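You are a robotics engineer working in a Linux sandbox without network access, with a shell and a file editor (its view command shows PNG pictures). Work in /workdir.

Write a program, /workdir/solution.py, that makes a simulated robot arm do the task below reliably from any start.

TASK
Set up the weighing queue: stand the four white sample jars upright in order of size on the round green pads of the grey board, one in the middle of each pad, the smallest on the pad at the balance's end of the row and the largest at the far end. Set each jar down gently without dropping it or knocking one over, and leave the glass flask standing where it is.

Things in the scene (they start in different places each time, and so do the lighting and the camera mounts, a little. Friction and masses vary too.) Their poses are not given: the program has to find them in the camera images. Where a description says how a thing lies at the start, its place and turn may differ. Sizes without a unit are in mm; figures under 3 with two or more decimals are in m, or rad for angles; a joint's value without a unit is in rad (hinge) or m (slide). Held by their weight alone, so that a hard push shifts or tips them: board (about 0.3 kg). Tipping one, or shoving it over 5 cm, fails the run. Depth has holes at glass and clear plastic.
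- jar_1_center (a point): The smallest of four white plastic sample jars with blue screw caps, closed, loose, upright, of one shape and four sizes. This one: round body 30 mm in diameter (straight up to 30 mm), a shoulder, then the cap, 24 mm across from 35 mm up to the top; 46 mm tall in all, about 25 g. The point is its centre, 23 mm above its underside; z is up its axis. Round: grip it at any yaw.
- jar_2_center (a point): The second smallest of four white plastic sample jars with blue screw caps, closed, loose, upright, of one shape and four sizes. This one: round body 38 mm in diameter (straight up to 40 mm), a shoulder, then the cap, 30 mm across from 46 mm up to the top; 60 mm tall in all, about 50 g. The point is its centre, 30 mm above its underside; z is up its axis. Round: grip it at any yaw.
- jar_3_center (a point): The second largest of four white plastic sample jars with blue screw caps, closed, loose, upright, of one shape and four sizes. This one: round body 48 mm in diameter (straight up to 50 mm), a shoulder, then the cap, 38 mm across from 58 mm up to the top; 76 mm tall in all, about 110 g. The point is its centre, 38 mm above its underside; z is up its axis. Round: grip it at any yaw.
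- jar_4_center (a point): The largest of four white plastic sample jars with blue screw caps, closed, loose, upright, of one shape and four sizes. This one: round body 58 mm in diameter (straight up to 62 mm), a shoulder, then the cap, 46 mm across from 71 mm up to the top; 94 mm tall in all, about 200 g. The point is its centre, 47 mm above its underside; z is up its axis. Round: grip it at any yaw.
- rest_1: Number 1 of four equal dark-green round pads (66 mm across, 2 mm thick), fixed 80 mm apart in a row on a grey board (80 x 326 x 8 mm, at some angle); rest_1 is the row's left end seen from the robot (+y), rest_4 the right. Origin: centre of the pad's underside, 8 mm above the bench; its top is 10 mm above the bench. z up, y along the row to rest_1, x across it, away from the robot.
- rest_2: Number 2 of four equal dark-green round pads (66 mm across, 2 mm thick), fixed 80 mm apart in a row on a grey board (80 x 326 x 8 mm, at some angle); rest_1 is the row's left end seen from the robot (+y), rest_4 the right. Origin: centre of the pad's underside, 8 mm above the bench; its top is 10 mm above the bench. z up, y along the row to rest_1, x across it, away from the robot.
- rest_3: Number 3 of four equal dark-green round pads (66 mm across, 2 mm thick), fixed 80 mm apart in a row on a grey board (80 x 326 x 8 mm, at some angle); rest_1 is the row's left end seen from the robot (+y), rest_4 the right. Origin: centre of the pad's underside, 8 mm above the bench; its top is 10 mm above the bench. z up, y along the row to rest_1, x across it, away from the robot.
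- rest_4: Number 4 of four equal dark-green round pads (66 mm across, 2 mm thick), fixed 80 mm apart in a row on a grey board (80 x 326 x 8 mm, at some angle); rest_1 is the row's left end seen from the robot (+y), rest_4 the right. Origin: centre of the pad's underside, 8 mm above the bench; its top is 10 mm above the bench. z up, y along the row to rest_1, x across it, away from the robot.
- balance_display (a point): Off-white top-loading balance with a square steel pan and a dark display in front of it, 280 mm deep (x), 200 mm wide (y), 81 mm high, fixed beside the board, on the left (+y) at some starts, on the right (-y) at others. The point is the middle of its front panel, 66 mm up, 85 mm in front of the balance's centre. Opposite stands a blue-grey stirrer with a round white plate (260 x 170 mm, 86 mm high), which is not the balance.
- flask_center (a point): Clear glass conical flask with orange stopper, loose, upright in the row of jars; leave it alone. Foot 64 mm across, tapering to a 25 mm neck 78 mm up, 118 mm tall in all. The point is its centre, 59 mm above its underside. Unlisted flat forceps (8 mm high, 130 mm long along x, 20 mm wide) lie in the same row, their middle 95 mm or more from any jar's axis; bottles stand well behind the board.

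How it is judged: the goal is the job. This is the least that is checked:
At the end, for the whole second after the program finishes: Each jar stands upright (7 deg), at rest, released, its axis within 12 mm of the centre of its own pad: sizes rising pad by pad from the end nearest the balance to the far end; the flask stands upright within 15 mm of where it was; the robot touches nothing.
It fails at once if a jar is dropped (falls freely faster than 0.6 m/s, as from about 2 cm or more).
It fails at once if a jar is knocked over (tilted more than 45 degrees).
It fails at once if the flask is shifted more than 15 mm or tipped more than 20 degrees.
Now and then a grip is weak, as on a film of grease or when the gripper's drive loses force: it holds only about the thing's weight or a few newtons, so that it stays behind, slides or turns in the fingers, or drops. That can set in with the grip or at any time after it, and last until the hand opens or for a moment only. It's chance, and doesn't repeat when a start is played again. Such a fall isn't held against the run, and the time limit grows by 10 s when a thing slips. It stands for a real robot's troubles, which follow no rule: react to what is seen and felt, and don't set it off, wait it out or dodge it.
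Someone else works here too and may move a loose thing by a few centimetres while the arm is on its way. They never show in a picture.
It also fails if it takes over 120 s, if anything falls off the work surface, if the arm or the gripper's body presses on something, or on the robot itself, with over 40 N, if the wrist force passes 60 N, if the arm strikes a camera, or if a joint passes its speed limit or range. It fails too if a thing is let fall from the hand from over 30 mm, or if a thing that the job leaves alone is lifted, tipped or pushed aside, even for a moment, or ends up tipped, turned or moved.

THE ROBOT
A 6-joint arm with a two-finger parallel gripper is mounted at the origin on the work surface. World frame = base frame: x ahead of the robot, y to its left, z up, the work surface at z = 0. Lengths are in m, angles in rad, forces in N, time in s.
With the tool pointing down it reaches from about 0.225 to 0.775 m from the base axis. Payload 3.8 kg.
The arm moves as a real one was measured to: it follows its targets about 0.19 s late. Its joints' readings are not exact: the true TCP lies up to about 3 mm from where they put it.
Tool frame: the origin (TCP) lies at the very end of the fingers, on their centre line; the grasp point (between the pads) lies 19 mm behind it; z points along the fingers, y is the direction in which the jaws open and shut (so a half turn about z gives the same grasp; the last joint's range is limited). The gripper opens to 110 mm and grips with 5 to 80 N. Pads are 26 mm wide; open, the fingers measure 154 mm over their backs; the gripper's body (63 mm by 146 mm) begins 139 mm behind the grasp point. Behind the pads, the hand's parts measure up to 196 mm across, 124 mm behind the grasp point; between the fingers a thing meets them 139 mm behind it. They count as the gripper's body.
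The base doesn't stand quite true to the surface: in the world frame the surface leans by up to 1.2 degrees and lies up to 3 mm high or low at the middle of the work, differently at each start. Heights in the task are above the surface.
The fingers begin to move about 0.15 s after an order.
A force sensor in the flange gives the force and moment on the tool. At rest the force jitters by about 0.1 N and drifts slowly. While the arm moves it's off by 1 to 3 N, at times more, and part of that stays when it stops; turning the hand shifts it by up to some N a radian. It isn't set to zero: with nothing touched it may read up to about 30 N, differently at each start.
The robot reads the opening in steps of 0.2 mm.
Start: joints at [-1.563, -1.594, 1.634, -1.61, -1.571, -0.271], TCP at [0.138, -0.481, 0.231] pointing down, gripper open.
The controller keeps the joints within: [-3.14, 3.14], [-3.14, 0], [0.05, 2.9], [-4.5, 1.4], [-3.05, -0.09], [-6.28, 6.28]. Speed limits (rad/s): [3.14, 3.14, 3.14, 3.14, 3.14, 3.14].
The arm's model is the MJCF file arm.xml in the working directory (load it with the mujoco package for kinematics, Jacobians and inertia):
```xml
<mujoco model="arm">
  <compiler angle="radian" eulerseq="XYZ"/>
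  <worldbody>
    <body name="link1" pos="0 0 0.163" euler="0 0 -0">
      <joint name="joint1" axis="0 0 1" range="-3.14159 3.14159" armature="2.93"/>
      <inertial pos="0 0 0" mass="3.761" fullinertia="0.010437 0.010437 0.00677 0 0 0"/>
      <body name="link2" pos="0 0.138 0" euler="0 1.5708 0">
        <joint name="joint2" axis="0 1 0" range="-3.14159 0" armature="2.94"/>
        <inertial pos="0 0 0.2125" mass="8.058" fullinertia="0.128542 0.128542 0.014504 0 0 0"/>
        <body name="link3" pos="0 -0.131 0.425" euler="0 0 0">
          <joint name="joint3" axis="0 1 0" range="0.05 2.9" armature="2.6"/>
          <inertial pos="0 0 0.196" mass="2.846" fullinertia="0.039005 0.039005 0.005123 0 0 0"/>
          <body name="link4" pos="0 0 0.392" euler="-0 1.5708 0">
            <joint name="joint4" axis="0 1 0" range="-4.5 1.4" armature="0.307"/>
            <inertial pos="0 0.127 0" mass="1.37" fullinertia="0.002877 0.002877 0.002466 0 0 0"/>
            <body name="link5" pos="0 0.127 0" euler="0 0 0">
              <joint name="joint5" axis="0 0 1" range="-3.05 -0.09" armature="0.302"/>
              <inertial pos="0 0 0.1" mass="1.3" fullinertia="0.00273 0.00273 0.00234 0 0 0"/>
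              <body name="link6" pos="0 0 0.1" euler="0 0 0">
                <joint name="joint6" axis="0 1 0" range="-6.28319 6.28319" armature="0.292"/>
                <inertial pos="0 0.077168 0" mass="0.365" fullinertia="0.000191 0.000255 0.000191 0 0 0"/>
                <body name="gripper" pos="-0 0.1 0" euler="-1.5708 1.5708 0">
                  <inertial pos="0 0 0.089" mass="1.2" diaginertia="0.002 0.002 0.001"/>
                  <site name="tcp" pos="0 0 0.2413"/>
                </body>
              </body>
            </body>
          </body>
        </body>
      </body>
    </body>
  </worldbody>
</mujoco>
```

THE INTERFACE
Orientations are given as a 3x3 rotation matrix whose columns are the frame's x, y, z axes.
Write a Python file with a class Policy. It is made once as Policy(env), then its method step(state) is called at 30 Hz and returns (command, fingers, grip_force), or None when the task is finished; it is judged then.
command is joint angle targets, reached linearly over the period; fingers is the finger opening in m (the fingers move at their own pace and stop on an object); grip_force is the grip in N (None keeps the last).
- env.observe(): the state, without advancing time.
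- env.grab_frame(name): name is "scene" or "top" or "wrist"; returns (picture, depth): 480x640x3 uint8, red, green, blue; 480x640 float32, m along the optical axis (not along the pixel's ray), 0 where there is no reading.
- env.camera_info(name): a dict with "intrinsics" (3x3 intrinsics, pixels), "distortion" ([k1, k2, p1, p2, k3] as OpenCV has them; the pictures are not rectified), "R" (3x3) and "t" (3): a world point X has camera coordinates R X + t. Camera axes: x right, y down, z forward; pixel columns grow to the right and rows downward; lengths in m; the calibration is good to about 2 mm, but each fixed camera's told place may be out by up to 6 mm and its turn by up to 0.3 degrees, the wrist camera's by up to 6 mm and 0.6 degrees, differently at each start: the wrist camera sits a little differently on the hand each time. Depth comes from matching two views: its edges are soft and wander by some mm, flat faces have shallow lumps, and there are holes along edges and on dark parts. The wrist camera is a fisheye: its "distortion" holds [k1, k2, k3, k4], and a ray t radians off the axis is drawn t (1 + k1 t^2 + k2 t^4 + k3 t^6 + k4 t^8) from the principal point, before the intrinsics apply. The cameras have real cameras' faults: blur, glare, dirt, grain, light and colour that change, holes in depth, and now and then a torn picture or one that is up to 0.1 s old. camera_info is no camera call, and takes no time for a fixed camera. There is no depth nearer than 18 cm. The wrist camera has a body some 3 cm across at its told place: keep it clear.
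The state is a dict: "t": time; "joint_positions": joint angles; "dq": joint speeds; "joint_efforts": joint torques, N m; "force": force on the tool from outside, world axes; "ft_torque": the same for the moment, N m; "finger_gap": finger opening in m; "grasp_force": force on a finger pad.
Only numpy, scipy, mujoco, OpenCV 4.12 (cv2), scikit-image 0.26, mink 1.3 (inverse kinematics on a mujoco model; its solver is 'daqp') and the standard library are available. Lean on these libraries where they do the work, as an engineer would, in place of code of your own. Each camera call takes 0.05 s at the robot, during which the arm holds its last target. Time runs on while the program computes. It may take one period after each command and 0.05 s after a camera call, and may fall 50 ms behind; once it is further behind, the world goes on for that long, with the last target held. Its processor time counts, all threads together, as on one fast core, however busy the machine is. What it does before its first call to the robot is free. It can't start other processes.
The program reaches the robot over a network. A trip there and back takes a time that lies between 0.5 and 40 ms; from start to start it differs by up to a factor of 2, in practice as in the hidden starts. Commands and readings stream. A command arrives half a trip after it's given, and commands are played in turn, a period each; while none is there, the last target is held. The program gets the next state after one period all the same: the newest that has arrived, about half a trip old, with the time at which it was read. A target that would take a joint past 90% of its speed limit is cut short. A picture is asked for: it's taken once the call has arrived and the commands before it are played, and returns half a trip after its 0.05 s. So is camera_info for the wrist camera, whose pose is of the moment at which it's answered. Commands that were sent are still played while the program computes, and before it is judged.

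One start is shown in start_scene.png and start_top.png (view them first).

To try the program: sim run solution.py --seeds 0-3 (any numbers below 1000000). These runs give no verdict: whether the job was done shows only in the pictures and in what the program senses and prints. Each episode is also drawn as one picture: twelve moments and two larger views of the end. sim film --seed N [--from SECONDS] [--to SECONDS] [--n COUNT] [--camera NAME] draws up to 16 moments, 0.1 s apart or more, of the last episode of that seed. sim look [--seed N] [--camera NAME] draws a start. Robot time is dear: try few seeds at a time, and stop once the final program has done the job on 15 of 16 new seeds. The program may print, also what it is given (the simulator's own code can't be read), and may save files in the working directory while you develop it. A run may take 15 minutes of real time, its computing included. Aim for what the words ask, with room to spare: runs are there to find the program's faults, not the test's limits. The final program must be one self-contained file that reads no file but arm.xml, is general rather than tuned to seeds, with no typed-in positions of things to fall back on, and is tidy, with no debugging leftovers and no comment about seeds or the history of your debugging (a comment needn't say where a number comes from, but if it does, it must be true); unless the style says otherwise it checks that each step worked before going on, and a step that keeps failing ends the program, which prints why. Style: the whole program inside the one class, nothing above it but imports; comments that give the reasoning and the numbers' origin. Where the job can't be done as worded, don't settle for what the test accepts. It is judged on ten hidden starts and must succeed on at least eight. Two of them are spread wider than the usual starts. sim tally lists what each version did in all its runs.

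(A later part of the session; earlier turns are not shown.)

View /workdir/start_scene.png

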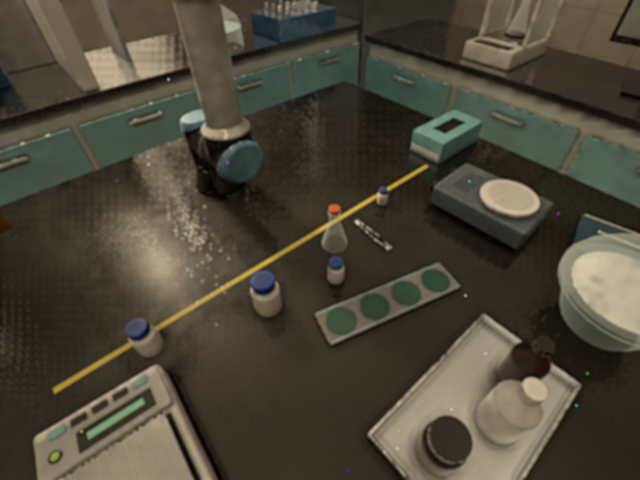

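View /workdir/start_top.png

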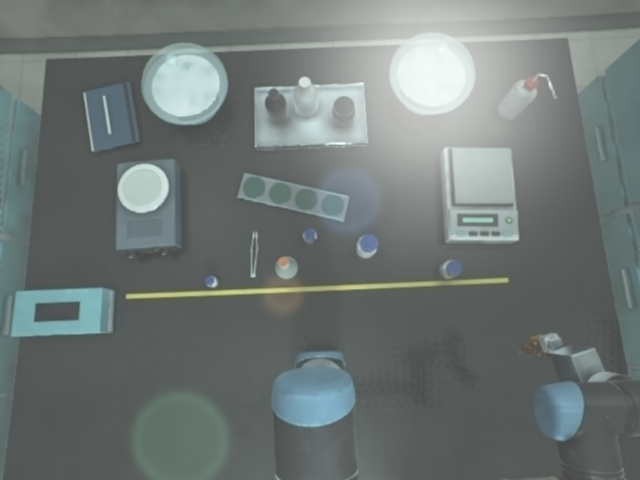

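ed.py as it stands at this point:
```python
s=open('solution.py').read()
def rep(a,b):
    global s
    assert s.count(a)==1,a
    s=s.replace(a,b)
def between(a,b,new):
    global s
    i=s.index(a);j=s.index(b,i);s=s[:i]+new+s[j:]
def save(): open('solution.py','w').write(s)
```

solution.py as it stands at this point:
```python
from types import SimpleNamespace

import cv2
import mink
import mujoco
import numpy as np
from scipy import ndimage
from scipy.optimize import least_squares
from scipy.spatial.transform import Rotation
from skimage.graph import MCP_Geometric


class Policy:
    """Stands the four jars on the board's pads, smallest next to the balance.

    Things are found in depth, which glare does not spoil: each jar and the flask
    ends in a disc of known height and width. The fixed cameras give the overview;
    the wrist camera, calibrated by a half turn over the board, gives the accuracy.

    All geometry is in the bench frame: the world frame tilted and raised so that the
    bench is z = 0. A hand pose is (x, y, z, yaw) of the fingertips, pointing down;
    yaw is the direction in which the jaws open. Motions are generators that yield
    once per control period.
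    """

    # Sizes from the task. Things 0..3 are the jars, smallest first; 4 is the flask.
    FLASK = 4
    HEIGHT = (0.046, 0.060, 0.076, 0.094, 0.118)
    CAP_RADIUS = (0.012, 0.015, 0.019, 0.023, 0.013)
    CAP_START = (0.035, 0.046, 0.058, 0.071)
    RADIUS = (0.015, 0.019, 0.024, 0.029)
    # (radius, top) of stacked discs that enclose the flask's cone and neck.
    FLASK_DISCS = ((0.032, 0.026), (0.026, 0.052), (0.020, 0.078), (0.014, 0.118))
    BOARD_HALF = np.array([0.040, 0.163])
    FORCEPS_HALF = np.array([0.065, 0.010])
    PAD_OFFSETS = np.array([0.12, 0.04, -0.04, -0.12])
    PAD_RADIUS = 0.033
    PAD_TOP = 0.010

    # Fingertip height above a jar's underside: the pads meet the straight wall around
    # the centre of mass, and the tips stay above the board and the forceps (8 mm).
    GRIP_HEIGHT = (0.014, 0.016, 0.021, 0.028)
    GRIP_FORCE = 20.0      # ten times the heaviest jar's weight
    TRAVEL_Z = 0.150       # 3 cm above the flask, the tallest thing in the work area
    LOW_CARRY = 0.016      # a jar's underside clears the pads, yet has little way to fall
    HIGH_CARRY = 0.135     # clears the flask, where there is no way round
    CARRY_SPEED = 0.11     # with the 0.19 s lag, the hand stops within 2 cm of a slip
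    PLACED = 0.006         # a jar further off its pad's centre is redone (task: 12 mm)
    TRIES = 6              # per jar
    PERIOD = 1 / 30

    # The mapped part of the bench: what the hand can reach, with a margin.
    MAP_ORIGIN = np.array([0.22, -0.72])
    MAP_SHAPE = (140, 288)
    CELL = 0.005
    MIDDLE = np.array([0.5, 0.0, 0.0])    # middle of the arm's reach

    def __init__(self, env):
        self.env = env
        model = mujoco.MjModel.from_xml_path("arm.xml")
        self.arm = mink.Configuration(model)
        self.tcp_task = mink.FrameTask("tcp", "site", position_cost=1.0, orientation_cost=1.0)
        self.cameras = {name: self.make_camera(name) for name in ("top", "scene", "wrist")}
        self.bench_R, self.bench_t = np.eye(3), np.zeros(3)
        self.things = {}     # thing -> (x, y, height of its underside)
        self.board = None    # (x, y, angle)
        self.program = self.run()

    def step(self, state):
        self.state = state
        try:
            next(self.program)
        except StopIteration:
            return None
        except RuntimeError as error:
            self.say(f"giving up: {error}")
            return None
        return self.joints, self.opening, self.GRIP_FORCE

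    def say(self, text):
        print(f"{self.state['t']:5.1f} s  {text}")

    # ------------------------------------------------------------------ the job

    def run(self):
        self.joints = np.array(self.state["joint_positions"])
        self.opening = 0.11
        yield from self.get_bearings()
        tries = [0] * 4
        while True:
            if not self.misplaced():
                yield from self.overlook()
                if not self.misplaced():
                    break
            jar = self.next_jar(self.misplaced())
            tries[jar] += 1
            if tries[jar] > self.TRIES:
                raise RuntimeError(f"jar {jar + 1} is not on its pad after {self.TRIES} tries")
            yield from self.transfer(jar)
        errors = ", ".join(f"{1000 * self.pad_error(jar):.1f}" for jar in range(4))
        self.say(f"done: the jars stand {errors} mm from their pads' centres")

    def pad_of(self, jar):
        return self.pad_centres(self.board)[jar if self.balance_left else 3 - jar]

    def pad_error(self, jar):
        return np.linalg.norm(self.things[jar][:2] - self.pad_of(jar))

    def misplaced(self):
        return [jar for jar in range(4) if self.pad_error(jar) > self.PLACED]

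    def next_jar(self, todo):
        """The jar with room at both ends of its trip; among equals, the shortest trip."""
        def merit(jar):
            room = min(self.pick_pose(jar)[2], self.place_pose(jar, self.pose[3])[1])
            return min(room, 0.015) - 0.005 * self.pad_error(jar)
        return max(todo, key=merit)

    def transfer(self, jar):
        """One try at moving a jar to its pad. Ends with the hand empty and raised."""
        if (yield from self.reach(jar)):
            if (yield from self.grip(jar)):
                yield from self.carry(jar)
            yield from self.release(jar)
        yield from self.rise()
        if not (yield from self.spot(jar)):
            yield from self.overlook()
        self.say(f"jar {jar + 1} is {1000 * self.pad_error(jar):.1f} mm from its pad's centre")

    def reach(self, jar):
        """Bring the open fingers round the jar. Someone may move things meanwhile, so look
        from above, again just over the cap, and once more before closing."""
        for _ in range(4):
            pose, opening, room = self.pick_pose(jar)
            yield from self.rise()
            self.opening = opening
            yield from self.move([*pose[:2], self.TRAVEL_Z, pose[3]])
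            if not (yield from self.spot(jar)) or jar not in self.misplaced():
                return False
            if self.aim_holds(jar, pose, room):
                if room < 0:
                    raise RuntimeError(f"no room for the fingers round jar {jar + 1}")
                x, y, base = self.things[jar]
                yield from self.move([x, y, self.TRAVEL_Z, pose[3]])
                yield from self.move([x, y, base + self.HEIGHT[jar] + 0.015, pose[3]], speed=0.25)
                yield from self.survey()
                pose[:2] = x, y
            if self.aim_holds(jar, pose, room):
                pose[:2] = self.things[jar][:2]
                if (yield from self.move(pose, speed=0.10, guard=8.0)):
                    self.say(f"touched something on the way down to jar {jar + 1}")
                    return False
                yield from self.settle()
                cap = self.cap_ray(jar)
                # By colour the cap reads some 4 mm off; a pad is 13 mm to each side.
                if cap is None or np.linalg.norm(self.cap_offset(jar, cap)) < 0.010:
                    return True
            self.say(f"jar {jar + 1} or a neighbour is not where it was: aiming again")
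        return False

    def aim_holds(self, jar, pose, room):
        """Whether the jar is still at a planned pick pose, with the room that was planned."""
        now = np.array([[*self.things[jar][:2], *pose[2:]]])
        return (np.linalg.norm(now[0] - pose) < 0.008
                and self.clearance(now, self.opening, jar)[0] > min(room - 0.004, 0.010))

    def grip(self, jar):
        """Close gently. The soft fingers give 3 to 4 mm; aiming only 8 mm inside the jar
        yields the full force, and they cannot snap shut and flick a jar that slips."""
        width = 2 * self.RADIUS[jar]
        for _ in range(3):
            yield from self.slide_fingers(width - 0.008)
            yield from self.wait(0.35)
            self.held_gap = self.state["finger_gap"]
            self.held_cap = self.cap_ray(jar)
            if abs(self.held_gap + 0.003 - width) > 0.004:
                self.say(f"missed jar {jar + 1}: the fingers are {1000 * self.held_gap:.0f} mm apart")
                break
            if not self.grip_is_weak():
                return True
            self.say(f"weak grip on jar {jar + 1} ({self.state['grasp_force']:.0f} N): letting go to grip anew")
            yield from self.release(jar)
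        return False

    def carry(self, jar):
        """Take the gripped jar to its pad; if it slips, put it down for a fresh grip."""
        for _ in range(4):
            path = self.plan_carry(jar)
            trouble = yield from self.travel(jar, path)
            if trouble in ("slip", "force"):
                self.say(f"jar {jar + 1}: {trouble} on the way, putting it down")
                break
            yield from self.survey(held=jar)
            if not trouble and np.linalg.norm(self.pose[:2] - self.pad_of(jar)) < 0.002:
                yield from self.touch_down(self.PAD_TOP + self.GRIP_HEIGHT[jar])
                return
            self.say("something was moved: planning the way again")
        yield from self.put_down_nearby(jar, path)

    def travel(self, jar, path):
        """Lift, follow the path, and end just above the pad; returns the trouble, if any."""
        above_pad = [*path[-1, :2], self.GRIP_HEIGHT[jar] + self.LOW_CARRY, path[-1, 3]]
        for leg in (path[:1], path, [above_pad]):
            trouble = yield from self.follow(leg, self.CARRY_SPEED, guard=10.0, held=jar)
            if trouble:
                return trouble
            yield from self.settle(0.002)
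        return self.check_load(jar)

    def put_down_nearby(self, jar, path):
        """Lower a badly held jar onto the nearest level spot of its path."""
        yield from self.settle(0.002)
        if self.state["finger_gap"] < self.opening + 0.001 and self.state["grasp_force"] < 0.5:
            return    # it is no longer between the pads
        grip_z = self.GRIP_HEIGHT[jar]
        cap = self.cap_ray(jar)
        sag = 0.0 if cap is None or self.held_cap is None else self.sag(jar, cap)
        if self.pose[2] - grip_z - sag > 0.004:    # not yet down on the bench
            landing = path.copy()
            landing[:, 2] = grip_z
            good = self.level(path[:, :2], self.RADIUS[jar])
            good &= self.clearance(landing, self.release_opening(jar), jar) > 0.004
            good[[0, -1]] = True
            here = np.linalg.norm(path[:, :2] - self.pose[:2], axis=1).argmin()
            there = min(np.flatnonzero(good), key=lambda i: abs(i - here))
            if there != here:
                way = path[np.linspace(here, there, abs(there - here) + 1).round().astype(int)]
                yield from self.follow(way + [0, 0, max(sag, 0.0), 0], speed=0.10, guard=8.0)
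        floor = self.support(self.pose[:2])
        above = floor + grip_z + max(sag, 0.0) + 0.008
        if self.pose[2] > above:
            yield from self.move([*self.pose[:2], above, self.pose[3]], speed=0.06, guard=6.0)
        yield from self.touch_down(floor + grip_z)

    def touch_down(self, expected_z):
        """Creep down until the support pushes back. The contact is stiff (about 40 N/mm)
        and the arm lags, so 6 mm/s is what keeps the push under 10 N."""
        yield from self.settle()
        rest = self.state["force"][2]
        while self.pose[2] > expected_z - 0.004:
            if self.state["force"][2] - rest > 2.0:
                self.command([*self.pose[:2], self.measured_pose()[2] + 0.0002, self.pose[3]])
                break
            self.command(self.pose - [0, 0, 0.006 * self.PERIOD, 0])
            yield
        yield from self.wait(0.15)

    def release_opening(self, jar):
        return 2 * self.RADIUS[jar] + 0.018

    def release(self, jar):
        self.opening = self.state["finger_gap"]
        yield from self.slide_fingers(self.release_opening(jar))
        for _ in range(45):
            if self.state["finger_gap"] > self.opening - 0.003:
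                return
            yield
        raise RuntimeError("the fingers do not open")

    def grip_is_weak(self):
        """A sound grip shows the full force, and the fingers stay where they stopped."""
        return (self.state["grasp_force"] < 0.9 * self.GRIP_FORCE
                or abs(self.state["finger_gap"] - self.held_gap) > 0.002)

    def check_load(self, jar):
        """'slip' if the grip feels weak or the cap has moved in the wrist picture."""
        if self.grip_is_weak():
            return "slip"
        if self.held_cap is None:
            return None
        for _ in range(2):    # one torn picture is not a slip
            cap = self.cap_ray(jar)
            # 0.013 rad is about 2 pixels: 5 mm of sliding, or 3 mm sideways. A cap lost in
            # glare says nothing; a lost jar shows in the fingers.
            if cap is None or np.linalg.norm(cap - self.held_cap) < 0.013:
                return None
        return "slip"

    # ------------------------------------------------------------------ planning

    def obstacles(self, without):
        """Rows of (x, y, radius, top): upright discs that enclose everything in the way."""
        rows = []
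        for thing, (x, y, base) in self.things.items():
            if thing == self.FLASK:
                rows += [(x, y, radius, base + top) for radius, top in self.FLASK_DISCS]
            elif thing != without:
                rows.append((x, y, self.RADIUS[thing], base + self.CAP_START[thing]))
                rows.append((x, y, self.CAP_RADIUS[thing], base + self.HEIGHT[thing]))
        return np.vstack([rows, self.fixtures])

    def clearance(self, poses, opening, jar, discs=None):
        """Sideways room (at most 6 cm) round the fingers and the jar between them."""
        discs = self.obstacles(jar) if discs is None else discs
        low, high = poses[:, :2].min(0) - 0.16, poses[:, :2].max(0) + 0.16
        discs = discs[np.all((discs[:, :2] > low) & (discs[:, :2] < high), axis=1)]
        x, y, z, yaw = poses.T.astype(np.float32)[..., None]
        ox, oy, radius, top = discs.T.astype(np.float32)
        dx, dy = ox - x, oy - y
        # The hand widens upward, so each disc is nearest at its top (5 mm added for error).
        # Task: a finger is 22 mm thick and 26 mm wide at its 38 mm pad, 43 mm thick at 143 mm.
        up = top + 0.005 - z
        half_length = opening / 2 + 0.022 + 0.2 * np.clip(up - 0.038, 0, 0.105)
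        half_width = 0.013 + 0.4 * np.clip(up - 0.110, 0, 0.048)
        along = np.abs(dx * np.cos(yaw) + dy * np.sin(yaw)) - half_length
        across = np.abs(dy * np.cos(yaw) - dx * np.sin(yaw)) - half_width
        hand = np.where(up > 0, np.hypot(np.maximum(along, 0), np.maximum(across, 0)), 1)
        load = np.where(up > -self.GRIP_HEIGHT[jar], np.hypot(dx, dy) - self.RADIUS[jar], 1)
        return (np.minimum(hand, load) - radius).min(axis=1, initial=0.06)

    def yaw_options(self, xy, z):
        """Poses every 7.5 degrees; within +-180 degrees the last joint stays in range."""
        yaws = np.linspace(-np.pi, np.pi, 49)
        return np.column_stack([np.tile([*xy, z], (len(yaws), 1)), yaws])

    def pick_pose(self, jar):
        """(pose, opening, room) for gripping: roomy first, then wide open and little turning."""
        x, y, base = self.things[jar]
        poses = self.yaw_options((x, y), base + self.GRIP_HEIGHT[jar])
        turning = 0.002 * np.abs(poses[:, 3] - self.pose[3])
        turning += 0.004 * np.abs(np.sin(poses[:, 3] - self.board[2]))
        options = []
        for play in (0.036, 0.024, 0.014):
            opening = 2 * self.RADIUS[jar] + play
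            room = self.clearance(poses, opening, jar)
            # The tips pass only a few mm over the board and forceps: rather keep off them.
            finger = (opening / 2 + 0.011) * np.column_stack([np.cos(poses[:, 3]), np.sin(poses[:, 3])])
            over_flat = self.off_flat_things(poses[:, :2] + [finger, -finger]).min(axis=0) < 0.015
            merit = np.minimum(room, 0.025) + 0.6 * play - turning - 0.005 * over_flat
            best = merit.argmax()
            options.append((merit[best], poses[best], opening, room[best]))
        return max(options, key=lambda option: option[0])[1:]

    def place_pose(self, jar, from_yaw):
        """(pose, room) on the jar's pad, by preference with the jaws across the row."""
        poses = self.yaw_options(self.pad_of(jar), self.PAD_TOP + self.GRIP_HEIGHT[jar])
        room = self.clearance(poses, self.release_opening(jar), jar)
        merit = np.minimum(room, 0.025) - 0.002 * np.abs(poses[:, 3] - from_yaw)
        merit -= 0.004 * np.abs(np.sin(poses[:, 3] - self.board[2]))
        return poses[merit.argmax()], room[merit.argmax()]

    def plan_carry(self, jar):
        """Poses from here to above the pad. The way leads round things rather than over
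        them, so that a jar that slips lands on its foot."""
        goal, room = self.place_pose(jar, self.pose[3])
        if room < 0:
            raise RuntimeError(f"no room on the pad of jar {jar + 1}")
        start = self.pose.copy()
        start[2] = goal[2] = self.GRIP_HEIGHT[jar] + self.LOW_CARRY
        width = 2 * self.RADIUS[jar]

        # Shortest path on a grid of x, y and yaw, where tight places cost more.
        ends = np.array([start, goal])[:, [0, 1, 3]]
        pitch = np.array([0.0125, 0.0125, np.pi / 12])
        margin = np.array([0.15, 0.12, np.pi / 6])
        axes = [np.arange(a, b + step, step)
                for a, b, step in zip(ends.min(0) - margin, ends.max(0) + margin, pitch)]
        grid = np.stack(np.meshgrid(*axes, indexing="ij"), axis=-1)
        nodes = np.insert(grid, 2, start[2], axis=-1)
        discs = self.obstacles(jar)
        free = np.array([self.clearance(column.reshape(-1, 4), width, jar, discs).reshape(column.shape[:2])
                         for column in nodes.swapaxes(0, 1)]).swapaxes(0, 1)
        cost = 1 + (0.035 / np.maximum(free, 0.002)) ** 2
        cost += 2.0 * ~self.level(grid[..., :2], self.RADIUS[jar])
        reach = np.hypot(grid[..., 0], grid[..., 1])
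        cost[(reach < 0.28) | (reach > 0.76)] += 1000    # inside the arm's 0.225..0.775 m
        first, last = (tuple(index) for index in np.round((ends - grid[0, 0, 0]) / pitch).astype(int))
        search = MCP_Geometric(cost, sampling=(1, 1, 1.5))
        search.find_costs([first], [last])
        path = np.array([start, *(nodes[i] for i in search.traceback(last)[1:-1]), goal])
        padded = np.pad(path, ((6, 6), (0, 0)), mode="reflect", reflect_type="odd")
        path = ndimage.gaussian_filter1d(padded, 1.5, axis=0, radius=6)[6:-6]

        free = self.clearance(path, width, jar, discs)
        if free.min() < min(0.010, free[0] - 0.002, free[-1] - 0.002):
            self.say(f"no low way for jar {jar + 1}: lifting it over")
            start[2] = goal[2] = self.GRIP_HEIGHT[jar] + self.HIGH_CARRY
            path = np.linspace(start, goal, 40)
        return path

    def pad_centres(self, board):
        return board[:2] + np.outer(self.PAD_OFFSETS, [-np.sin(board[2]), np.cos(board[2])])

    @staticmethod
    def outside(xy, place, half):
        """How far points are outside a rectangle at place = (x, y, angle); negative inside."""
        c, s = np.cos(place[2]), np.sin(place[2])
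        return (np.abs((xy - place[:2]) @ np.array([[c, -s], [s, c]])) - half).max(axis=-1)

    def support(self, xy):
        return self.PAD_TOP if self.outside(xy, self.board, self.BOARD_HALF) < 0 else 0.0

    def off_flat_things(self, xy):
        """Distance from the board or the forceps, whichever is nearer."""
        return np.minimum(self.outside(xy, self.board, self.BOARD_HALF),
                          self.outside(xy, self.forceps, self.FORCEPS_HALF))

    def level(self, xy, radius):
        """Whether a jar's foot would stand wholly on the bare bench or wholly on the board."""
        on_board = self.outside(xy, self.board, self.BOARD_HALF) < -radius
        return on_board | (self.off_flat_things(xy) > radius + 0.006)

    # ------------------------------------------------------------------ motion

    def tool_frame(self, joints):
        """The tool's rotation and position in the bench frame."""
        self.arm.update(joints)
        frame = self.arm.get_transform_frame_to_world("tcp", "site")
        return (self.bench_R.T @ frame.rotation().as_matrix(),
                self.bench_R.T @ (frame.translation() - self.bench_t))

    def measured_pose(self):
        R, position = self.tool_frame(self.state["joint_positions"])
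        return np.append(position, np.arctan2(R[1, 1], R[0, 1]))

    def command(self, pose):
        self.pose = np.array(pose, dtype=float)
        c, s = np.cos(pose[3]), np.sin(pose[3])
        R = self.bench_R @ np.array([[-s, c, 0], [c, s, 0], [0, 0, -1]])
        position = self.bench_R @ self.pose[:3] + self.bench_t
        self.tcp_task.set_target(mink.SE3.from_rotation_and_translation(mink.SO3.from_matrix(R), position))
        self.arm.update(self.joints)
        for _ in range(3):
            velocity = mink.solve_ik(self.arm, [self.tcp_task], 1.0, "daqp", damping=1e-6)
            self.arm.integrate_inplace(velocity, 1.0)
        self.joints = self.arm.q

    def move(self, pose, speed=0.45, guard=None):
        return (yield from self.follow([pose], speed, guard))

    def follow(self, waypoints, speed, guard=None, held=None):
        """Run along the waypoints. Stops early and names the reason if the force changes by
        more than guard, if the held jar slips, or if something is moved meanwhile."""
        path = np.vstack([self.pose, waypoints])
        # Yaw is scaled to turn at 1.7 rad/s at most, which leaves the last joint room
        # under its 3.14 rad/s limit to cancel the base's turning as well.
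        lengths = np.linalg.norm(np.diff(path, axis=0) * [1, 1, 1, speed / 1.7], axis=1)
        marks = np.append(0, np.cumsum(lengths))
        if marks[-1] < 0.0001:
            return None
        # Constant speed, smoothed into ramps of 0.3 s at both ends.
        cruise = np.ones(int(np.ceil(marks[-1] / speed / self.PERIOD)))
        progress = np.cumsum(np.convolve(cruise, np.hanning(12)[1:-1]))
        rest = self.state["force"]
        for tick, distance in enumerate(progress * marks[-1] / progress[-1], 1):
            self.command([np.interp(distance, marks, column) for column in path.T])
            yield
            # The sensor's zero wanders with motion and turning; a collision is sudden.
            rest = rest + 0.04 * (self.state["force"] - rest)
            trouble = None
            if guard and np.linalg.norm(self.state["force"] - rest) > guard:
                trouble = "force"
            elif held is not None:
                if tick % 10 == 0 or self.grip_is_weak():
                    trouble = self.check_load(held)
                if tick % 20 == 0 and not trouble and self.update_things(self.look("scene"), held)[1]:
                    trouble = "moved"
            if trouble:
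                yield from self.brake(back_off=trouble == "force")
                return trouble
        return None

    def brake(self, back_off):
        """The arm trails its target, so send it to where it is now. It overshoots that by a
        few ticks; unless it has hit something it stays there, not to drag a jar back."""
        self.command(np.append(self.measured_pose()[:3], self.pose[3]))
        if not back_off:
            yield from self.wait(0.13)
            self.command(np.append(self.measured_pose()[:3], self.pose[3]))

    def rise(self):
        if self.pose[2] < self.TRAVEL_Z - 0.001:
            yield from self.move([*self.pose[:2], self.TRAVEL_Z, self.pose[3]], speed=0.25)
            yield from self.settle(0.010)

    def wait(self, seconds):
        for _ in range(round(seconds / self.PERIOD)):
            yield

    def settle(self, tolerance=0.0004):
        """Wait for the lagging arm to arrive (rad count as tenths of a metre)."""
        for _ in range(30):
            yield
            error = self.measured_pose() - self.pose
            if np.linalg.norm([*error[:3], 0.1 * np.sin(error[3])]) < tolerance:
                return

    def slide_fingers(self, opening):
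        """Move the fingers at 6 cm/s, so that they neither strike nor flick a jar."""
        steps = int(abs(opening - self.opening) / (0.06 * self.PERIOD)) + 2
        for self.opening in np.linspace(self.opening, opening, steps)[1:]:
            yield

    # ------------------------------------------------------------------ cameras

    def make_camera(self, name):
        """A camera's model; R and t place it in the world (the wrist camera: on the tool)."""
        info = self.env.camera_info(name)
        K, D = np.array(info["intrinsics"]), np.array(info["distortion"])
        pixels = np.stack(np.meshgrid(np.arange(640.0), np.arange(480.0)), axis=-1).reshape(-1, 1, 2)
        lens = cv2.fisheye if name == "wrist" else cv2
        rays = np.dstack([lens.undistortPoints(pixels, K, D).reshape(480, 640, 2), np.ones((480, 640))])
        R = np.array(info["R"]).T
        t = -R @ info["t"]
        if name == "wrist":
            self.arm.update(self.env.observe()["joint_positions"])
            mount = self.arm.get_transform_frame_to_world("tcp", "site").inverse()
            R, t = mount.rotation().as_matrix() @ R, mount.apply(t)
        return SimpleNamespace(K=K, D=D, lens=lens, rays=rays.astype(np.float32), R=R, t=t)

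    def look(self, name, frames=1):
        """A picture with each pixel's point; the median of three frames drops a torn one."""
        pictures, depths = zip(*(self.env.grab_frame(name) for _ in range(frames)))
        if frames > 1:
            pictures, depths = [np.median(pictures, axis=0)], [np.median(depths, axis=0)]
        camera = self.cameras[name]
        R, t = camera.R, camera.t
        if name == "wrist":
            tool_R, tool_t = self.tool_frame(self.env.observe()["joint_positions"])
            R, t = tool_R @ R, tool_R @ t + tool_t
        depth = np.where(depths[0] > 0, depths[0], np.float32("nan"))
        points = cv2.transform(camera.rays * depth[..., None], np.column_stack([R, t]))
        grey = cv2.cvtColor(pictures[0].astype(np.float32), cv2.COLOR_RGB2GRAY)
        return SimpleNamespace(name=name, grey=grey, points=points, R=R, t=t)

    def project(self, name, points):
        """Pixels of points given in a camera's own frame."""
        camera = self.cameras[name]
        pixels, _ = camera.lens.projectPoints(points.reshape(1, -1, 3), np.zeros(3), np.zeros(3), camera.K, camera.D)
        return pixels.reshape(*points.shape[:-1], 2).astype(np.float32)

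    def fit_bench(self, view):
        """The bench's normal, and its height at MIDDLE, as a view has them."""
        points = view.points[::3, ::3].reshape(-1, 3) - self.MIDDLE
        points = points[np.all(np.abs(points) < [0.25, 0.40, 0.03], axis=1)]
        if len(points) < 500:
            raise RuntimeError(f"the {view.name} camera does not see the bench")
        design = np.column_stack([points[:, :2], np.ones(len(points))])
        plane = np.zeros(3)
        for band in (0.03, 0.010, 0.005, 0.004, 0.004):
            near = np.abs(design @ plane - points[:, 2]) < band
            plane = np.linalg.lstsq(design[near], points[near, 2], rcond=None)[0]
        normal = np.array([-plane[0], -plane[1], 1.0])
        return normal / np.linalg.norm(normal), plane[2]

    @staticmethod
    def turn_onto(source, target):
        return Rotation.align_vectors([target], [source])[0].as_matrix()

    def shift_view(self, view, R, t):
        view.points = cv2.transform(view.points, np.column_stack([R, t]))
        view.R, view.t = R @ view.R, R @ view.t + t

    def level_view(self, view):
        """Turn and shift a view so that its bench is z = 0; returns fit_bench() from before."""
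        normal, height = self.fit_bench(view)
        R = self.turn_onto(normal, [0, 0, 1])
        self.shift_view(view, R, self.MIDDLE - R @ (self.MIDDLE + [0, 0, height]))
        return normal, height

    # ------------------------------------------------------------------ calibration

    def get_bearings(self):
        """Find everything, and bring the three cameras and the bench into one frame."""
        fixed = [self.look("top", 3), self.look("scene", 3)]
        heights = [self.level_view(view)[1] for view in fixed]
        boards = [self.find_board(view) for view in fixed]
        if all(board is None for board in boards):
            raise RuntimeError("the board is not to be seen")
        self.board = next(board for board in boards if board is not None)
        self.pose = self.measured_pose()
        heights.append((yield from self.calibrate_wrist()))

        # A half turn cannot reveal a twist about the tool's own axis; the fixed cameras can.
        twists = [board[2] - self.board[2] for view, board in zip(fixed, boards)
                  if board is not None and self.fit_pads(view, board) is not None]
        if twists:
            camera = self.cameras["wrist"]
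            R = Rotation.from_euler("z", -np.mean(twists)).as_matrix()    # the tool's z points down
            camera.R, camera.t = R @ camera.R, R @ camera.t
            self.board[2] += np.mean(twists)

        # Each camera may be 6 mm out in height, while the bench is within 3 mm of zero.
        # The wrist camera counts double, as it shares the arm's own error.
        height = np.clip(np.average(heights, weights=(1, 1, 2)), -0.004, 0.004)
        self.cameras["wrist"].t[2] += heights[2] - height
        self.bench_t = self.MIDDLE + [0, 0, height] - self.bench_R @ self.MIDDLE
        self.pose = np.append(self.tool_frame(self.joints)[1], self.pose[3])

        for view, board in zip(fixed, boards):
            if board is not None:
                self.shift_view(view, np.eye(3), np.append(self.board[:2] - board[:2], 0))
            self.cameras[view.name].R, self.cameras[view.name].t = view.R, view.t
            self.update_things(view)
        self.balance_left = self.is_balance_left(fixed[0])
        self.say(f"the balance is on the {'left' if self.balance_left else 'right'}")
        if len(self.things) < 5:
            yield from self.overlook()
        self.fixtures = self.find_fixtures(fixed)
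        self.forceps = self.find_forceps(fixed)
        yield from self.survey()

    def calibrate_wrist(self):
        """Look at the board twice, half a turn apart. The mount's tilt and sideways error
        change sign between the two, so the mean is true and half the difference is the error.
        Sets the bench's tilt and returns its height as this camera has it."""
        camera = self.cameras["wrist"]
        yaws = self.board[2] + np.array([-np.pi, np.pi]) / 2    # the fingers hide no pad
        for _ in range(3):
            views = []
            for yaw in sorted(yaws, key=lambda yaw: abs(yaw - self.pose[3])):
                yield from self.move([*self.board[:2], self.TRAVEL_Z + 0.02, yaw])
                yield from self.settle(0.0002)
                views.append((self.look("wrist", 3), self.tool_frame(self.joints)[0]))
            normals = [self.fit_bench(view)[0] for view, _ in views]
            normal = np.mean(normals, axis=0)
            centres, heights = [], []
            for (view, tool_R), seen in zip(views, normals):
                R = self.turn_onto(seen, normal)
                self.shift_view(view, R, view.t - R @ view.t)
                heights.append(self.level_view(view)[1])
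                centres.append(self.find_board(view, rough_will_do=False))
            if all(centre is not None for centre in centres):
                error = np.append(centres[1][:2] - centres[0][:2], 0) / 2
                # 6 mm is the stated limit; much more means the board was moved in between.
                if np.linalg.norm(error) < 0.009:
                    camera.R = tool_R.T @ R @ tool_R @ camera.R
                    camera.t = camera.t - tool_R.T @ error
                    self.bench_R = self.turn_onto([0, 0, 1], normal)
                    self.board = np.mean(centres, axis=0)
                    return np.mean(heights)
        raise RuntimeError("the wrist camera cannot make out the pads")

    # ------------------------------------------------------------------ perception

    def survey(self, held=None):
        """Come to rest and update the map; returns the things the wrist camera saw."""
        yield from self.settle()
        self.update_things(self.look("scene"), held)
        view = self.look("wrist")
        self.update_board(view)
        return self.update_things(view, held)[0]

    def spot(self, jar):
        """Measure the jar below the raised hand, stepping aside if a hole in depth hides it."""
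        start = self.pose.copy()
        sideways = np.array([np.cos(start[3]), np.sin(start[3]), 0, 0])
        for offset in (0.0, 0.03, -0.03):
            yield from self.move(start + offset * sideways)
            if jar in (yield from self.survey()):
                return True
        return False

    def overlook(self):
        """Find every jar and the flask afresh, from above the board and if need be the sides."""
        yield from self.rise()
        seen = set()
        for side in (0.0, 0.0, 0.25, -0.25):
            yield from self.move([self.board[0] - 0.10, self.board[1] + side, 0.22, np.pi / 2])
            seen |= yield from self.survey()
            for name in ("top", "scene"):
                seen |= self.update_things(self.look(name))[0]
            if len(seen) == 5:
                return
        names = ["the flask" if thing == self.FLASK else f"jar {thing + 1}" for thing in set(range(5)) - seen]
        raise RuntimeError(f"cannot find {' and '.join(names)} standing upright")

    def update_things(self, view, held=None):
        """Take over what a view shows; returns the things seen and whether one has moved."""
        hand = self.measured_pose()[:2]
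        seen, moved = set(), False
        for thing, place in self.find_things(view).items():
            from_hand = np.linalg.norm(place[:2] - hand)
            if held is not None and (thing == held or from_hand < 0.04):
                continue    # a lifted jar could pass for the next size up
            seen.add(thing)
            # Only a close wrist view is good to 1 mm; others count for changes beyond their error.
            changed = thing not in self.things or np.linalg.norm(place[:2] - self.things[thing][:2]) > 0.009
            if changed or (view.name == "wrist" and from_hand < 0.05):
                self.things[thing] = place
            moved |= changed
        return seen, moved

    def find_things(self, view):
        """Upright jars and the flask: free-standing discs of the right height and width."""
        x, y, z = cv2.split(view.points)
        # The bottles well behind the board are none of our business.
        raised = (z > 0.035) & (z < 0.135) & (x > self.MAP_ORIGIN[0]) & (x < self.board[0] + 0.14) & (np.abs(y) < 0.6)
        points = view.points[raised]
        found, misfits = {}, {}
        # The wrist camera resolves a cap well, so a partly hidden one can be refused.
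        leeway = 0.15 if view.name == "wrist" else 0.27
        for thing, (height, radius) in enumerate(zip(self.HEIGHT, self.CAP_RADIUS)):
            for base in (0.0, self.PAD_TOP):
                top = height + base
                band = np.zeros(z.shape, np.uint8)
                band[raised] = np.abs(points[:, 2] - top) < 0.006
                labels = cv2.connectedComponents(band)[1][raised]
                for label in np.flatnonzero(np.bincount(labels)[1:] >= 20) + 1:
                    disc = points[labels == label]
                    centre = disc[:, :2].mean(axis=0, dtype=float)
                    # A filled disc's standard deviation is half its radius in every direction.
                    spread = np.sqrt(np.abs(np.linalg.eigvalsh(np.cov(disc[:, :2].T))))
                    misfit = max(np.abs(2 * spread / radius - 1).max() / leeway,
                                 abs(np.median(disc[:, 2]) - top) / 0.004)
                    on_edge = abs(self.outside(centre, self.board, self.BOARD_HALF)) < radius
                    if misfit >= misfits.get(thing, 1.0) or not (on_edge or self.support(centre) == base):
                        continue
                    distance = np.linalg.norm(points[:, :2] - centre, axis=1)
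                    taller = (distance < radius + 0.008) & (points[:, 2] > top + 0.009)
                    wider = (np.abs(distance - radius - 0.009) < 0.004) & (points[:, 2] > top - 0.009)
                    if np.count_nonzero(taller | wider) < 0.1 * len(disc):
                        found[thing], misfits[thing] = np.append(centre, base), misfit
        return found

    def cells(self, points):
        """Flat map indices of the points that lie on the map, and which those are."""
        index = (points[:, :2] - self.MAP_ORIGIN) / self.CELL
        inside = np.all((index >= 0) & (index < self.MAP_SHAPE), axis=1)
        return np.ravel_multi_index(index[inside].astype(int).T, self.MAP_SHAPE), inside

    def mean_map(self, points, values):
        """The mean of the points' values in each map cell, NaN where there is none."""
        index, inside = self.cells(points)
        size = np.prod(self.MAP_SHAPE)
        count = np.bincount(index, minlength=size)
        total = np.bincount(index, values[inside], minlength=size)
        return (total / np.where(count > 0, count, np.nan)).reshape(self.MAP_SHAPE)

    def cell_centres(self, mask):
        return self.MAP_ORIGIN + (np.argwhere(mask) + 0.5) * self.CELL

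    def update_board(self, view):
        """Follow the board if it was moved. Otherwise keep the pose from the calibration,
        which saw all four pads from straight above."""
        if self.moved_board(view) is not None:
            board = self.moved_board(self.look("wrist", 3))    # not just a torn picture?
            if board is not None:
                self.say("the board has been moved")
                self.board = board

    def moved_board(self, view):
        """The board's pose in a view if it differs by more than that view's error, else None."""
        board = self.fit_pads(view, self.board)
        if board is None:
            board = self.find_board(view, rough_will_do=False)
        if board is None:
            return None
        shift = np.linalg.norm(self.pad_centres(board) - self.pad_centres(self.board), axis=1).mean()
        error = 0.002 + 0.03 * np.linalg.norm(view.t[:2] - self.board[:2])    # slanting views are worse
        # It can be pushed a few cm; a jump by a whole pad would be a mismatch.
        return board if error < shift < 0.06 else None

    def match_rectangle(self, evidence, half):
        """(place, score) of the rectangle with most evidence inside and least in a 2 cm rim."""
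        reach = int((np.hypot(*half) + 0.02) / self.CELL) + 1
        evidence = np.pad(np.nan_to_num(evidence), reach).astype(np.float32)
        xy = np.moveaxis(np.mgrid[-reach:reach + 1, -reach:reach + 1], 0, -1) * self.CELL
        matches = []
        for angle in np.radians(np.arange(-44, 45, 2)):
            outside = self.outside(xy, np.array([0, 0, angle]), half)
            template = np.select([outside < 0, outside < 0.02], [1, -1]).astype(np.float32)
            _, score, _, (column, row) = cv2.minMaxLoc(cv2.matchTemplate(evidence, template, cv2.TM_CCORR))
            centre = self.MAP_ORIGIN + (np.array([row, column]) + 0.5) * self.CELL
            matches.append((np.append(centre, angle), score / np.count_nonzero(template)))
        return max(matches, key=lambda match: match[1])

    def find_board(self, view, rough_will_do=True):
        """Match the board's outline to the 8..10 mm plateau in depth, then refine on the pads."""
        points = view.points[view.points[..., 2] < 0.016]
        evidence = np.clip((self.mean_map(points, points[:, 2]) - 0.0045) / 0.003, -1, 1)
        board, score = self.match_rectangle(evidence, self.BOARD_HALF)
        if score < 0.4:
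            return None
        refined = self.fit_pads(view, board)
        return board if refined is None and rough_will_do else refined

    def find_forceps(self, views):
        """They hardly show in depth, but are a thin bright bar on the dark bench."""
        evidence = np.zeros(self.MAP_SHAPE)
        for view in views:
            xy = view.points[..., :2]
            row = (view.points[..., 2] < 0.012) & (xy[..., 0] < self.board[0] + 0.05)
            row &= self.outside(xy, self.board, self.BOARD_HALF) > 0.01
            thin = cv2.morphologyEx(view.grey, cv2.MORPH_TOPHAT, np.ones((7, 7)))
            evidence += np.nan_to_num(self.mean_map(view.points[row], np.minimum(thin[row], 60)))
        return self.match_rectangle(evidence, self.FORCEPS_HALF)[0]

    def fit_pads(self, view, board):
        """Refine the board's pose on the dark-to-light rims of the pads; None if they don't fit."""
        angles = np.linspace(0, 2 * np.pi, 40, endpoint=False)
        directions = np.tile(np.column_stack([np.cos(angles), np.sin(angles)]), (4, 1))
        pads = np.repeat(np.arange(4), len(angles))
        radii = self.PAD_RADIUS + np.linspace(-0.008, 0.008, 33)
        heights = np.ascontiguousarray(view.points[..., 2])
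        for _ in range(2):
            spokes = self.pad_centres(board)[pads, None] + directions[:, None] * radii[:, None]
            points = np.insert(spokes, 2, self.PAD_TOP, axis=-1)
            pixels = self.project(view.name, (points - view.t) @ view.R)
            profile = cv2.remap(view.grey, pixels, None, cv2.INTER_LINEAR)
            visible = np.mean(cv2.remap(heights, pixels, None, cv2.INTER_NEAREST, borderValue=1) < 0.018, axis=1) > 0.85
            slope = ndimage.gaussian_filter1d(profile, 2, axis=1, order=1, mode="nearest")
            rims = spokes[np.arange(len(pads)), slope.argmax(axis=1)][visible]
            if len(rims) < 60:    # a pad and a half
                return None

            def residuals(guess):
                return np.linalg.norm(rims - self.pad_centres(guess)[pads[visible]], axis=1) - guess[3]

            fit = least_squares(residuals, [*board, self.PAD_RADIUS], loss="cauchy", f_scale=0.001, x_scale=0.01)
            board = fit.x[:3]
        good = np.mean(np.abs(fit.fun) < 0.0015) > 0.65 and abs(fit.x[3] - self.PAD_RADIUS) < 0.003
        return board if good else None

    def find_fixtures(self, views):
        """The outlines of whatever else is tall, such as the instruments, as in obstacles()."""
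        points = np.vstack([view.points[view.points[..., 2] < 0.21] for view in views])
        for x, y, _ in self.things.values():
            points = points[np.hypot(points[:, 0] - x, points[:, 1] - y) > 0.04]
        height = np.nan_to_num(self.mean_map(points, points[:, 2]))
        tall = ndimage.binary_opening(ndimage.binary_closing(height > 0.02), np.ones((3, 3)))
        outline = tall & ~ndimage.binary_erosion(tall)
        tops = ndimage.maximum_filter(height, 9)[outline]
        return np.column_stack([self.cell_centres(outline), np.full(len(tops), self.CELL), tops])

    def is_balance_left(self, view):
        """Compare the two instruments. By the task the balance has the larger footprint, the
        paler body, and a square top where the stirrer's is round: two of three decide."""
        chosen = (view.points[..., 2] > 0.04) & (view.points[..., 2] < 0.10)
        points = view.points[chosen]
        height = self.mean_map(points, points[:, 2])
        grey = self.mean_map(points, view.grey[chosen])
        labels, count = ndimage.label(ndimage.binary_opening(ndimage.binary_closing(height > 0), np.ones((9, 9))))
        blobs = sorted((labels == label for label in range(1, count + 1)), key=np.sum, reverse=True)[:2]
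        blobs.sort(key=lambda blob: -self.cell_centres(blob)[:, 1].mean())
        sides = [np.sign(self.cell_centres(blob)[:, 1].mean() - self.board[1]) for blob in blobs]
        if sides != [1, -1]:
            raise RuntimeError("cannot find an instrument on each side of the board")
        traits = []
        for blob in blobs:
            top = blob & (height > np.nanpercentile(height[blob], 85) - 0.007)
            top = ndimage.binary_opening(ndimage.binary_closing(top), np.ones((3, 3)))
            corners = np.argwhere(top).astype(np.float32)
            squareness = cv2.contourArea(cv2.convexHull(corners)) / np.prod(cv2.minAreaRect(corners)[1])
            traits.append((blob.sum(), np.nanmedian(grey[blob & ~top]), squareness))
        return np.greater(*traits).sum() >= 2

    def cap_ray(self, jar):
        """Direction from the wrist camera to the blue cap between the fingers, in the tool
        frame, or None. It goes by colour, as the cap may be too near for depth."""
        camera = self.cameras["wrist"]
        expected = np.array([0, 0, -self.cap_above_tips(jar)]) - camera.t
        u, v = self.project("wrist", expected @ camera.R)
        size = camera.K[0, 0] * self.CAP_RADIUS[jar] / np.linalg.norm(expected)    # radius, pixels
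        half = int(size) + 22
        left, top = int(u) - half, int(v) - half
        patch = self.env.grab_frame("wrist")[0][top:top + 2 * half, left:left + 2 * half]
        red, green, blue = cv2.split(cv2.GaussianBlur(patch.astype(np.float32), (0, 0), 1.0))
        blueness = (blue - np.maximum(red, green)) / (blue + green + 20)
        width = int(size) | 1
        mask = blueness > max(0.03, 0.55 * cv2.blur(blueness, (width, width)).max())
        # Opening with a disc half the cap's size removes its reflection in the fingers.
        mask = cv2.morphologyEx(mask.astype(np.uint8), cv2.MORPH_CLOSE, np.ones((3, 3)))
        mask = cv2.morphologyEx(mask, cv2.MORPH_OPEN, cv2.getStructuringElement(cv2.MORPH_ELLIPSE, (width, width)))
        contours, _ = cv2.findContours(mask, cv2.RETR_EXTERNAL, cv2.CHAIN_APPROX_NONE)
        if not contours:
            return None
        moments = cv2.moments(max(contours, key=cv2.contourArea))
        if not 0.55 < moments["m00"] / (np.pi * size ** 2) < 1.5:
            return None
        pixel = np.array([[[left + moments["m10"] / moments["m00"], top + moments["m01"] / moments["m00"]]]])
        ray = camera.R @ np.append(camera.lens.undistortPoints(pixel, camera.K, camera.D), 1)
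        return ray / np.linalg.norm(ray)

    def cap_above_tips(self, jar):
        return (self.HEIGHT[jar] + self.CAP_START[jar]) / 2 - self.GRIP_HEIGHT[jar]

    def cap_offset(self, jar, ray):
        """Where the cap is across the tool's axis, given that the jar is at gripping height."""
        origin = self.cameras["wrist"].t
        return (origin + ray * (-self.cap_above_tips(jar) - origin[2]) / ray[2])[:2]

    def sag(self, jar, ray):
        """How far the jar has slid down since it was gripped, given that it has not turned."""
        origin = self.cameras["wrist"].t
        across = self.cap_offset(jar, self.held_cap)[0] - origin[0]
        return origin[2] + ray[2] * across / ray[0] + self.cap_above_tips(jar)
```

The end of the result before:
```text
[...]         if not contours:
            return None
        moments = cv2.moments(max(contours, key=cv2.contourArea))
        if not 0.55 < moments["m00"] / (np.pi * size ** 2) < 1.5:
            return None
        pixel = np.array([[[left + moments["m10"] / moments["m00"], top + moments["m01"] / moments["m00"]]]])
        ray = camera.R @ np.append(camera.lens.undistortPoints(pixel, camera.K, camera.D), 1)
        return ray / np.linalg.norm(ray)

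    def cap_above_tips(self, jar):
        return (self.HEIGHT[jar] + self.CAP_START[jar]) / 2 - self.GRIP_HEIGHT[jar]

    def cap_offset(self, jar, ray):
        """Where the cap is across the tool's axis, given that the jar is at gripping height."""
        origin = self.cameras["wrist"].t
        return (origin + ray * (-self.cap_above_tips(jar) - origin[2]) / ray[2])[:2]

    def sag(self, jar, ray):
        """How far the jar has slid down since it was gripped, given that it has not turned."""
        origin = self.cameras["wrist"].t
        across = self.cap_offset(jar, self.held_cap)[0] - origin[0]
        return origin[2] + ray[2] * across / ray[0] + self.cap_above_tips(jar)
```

```bash
cd /workdir; python - <<'E'
from ed import *
rep("give 3 to 4 mm","give 2 to 4 mm")
rep("CAP_RADIUS = (0.012, 0.015, 0.019, 0.023, 0.013)","CAP_RADIUS = (0.012, 0.015, 0.019, 0.023, 0.013)    # the stopper is about as wide as the neck")
save()
E
sim run solution.py --seeds 100-107
```

```text
seed 100: ran (71.96 s, 1.15 s of it while the program computed)
  peaks (forces smoothed over 0.04 s; joint_speed as a share of its limit): {'wrist_N': 5.74, 'joint_speed': 0.54}
  printed:
      6.0 s  the balance is on the left
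     12.4 s  weak grip on jar 3 (12 N): letting go to grip anew
     20.7 s  jar 3 is 0.4 mm from its pad's centre
     34.5 s  jar 1 is 0.7 mm from its pad's centre
     50.9 s  jar 4 is 0.4 mm from its pad's centre
     68.4 s  jar 2 is 0.6 mm from its pad's centre
     70.4 s  done: the jars stand 0.7, 0.6, 0.4, 0.4 mm from their pads' centres
seed 101: ran (69.11 s, 1.21 s of it while the program computed)
  peaks (forces smoothed over 0.04 s; joint_speed as a share of its limit): {'wrist_N': 5.82, 'joint_speed': 0.56}
  printed:
      6.0 s  the balance is on the left
     18.3 s  jar 3 is 0.5 mm from its pad's centre
     32.4 s  jar 4 is 0.2 mm from its pad's centre
     46.9 s  jar 2 is 0.3 mm from its pad's centre
     63.9 s  jar 1 is 0.5 mm from its pad's centre
     67.5 s  done: the jars stand 0.5, 0.3, 0.5, 0.2 mm from their pads' centres
seed 102: ran (85.2 s, 1.02 s of it while the program computed)
  peaks (forces smoothed over 0.04 s; joint_speed as a share of its limit): {'wrist_N': 7.57, 'joint_speed': 0.56}; upsets: ['jar_1 was moved 26 mm at 1.6 s']
  printed:
      6.0 s  the balance is on the right
     15.1 s  jar 3: slip on the way, putting it down
     20.3 s  jar 3 is 66.6 mm from its pad's centre
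     29.9 s  jar 3 is 0.6 mm from its pad's centre
     39.4 s  jar 2: slip on the way, putting it down
     42.9 s  jar 2 is 13.5 mm from its pad's centre
     52.1 s  jar 2 is 0.6 mm from its pad's centre
     65.6 s  jar 1 is 0.8 mm from its pad's centre
     81.7 s  jar 4 is 0.5 mm from its pad's centre
     83.6 s  done: the jars stand 0.8, 0.6, 0.6, 0.5 mm from their pads' centres
seed 103: ran (69.88 s, 1.27 s of it while the program computed)
  peaks (forces smoothed over 0.04 s; joint_speed as a share of its limit): {'wrist_N': 5.69, 'joint_speed': 0.53}; upsets: ['jar_1 was moved 18 mm at 9.1 s']
  printed:
      6.0 s  the balance is on the right
     18.5 s  jar 3 is 0.3 mm from its pad's centre
     31.7 s  jar 4 is 0.1 mm from its pad's centre
     47.6 s  jar 2 is 0.7 mm from its pad's centre
     64.8 s  jar 1 is 0.3 mm from its pad's centre
     68.3 s  done: the jars stand 0.3, 0.7, 0.3, 0.1 mm from their pads' centres
seed 104: ran (69.2 s, 0.92 s of it while the program computed)
  peaks (forces smoothed over 0.04 s; joint_speed as a share of its limit): {'wrist_N': 6.51, 'joint_speed': 0.56}
  printed:
      5.9 s  the balance is on the right
     18.9 s  jar 3 is 0.3 mm from its pad's centre
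     31.9 s  jar 1 is 0.8 mm from its pad's centre
     37.7 s  weak grip on jar 2 (11 N): letting go to grip anew
     48.1 s  jar 2 is 0.8 mm from its pad's centre
     65.7 s  jar 4 is 0.7 mm from its pad's centre
     67.7 s  done: the jars stand 0.8, 0.8, 0.3, 0.7 mm from their pads' centres
seed 105: ran (70.38 s, 0.92 s of it while the program computed)
  peaks (forces smoothed over 0.04 s; joint_speed as a share of its limit): {'wrist_N': 5.58, 'joint_speed': 0.54}; upsets: ['jar_1 was moved 29 mm at 20.1 s']
  printed:
      6.1 s  the balance is on the right
     19.2 s  jar 2 is 0.4 mm from its pad's centre
     20.8 s  jar 1 or a neighbour is not where it was: aiming again
     32.7 s  jar 1 is 0.4 mm from its pad's centre
     47.3 s  jar 4 is 0.3 mm from its pad's centre
     65.1 s  jar 3 is 0.1 mm from its pad's centre
     68.8 s  done: the jars stand 0.4, 0.4, 0.1, 0.3 mm from their pads' centres
seed 106: ran (65.44 s, 1.12 s of it while the program computed)
  peaks (forces smoothed over 0.04 s; joint_speed as a share of its limit): {'wrist_N': 5.99, 'joint_speed': 0.53}
  printed:
      5.9 s  the balance is on the left
     18.6 s  jar 2 is 0.3 mm from its pad's centre
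     30.7 s  jar 4 is 0.1 mm from its pad's centre
     43.2 s  jar 1 is 0.5 mm from its pad's centre
     60.3 s  jar 3 is 0.5 mm from its pad's centre
     63.9 s  done: the jars stand 0.5, 0.3, 0.5, 0.1 mm from their pads' centres
seed 107: ran (65.01 s, 0.87 s of it while the program computed)
  peaks (forces smoothed over 0.04 s; joint_speed as a share of its limit): {'wrist_N': 6.72, 'joint_speed': 0.54}
  printed:
      6.0 s  the balance is on the left
     19.3 s  jar 4 is 0.5 mm from its pad's centre
     32.2 s  jar 1 is 0.2 mm from its pad's centre
     46.2 s  jar 3 is 0.3 mm from its pad's centre
     59.9 s  jar 2 is 0.7 mm from its pad's centre
     63.4 s  done: the jars stand 0.2, 0.7, 0.3, 0.5 mm from their pads' centres
seed 100 drawn, picture: /workdir/pics/film_33_100.png
seed 101 drawn, picture: /workdir/pics/film_33_101.png
seed 102 drawn, picture: /workdir/pics/film_33_102.png
seed 103 drawn, picture: /workdir/pics/film_33_103.png
seed 104 drawn, picture: /workdir/pics/film_33_104.png
seed 105 drawn, picture: /workdir/pics/film_33_105.png
seed 106 drawn, picture: /workdir/pics/film_33_106.png
seed 107 drawn, picture: /workdir/pics/film_33_107.png
8 run
```

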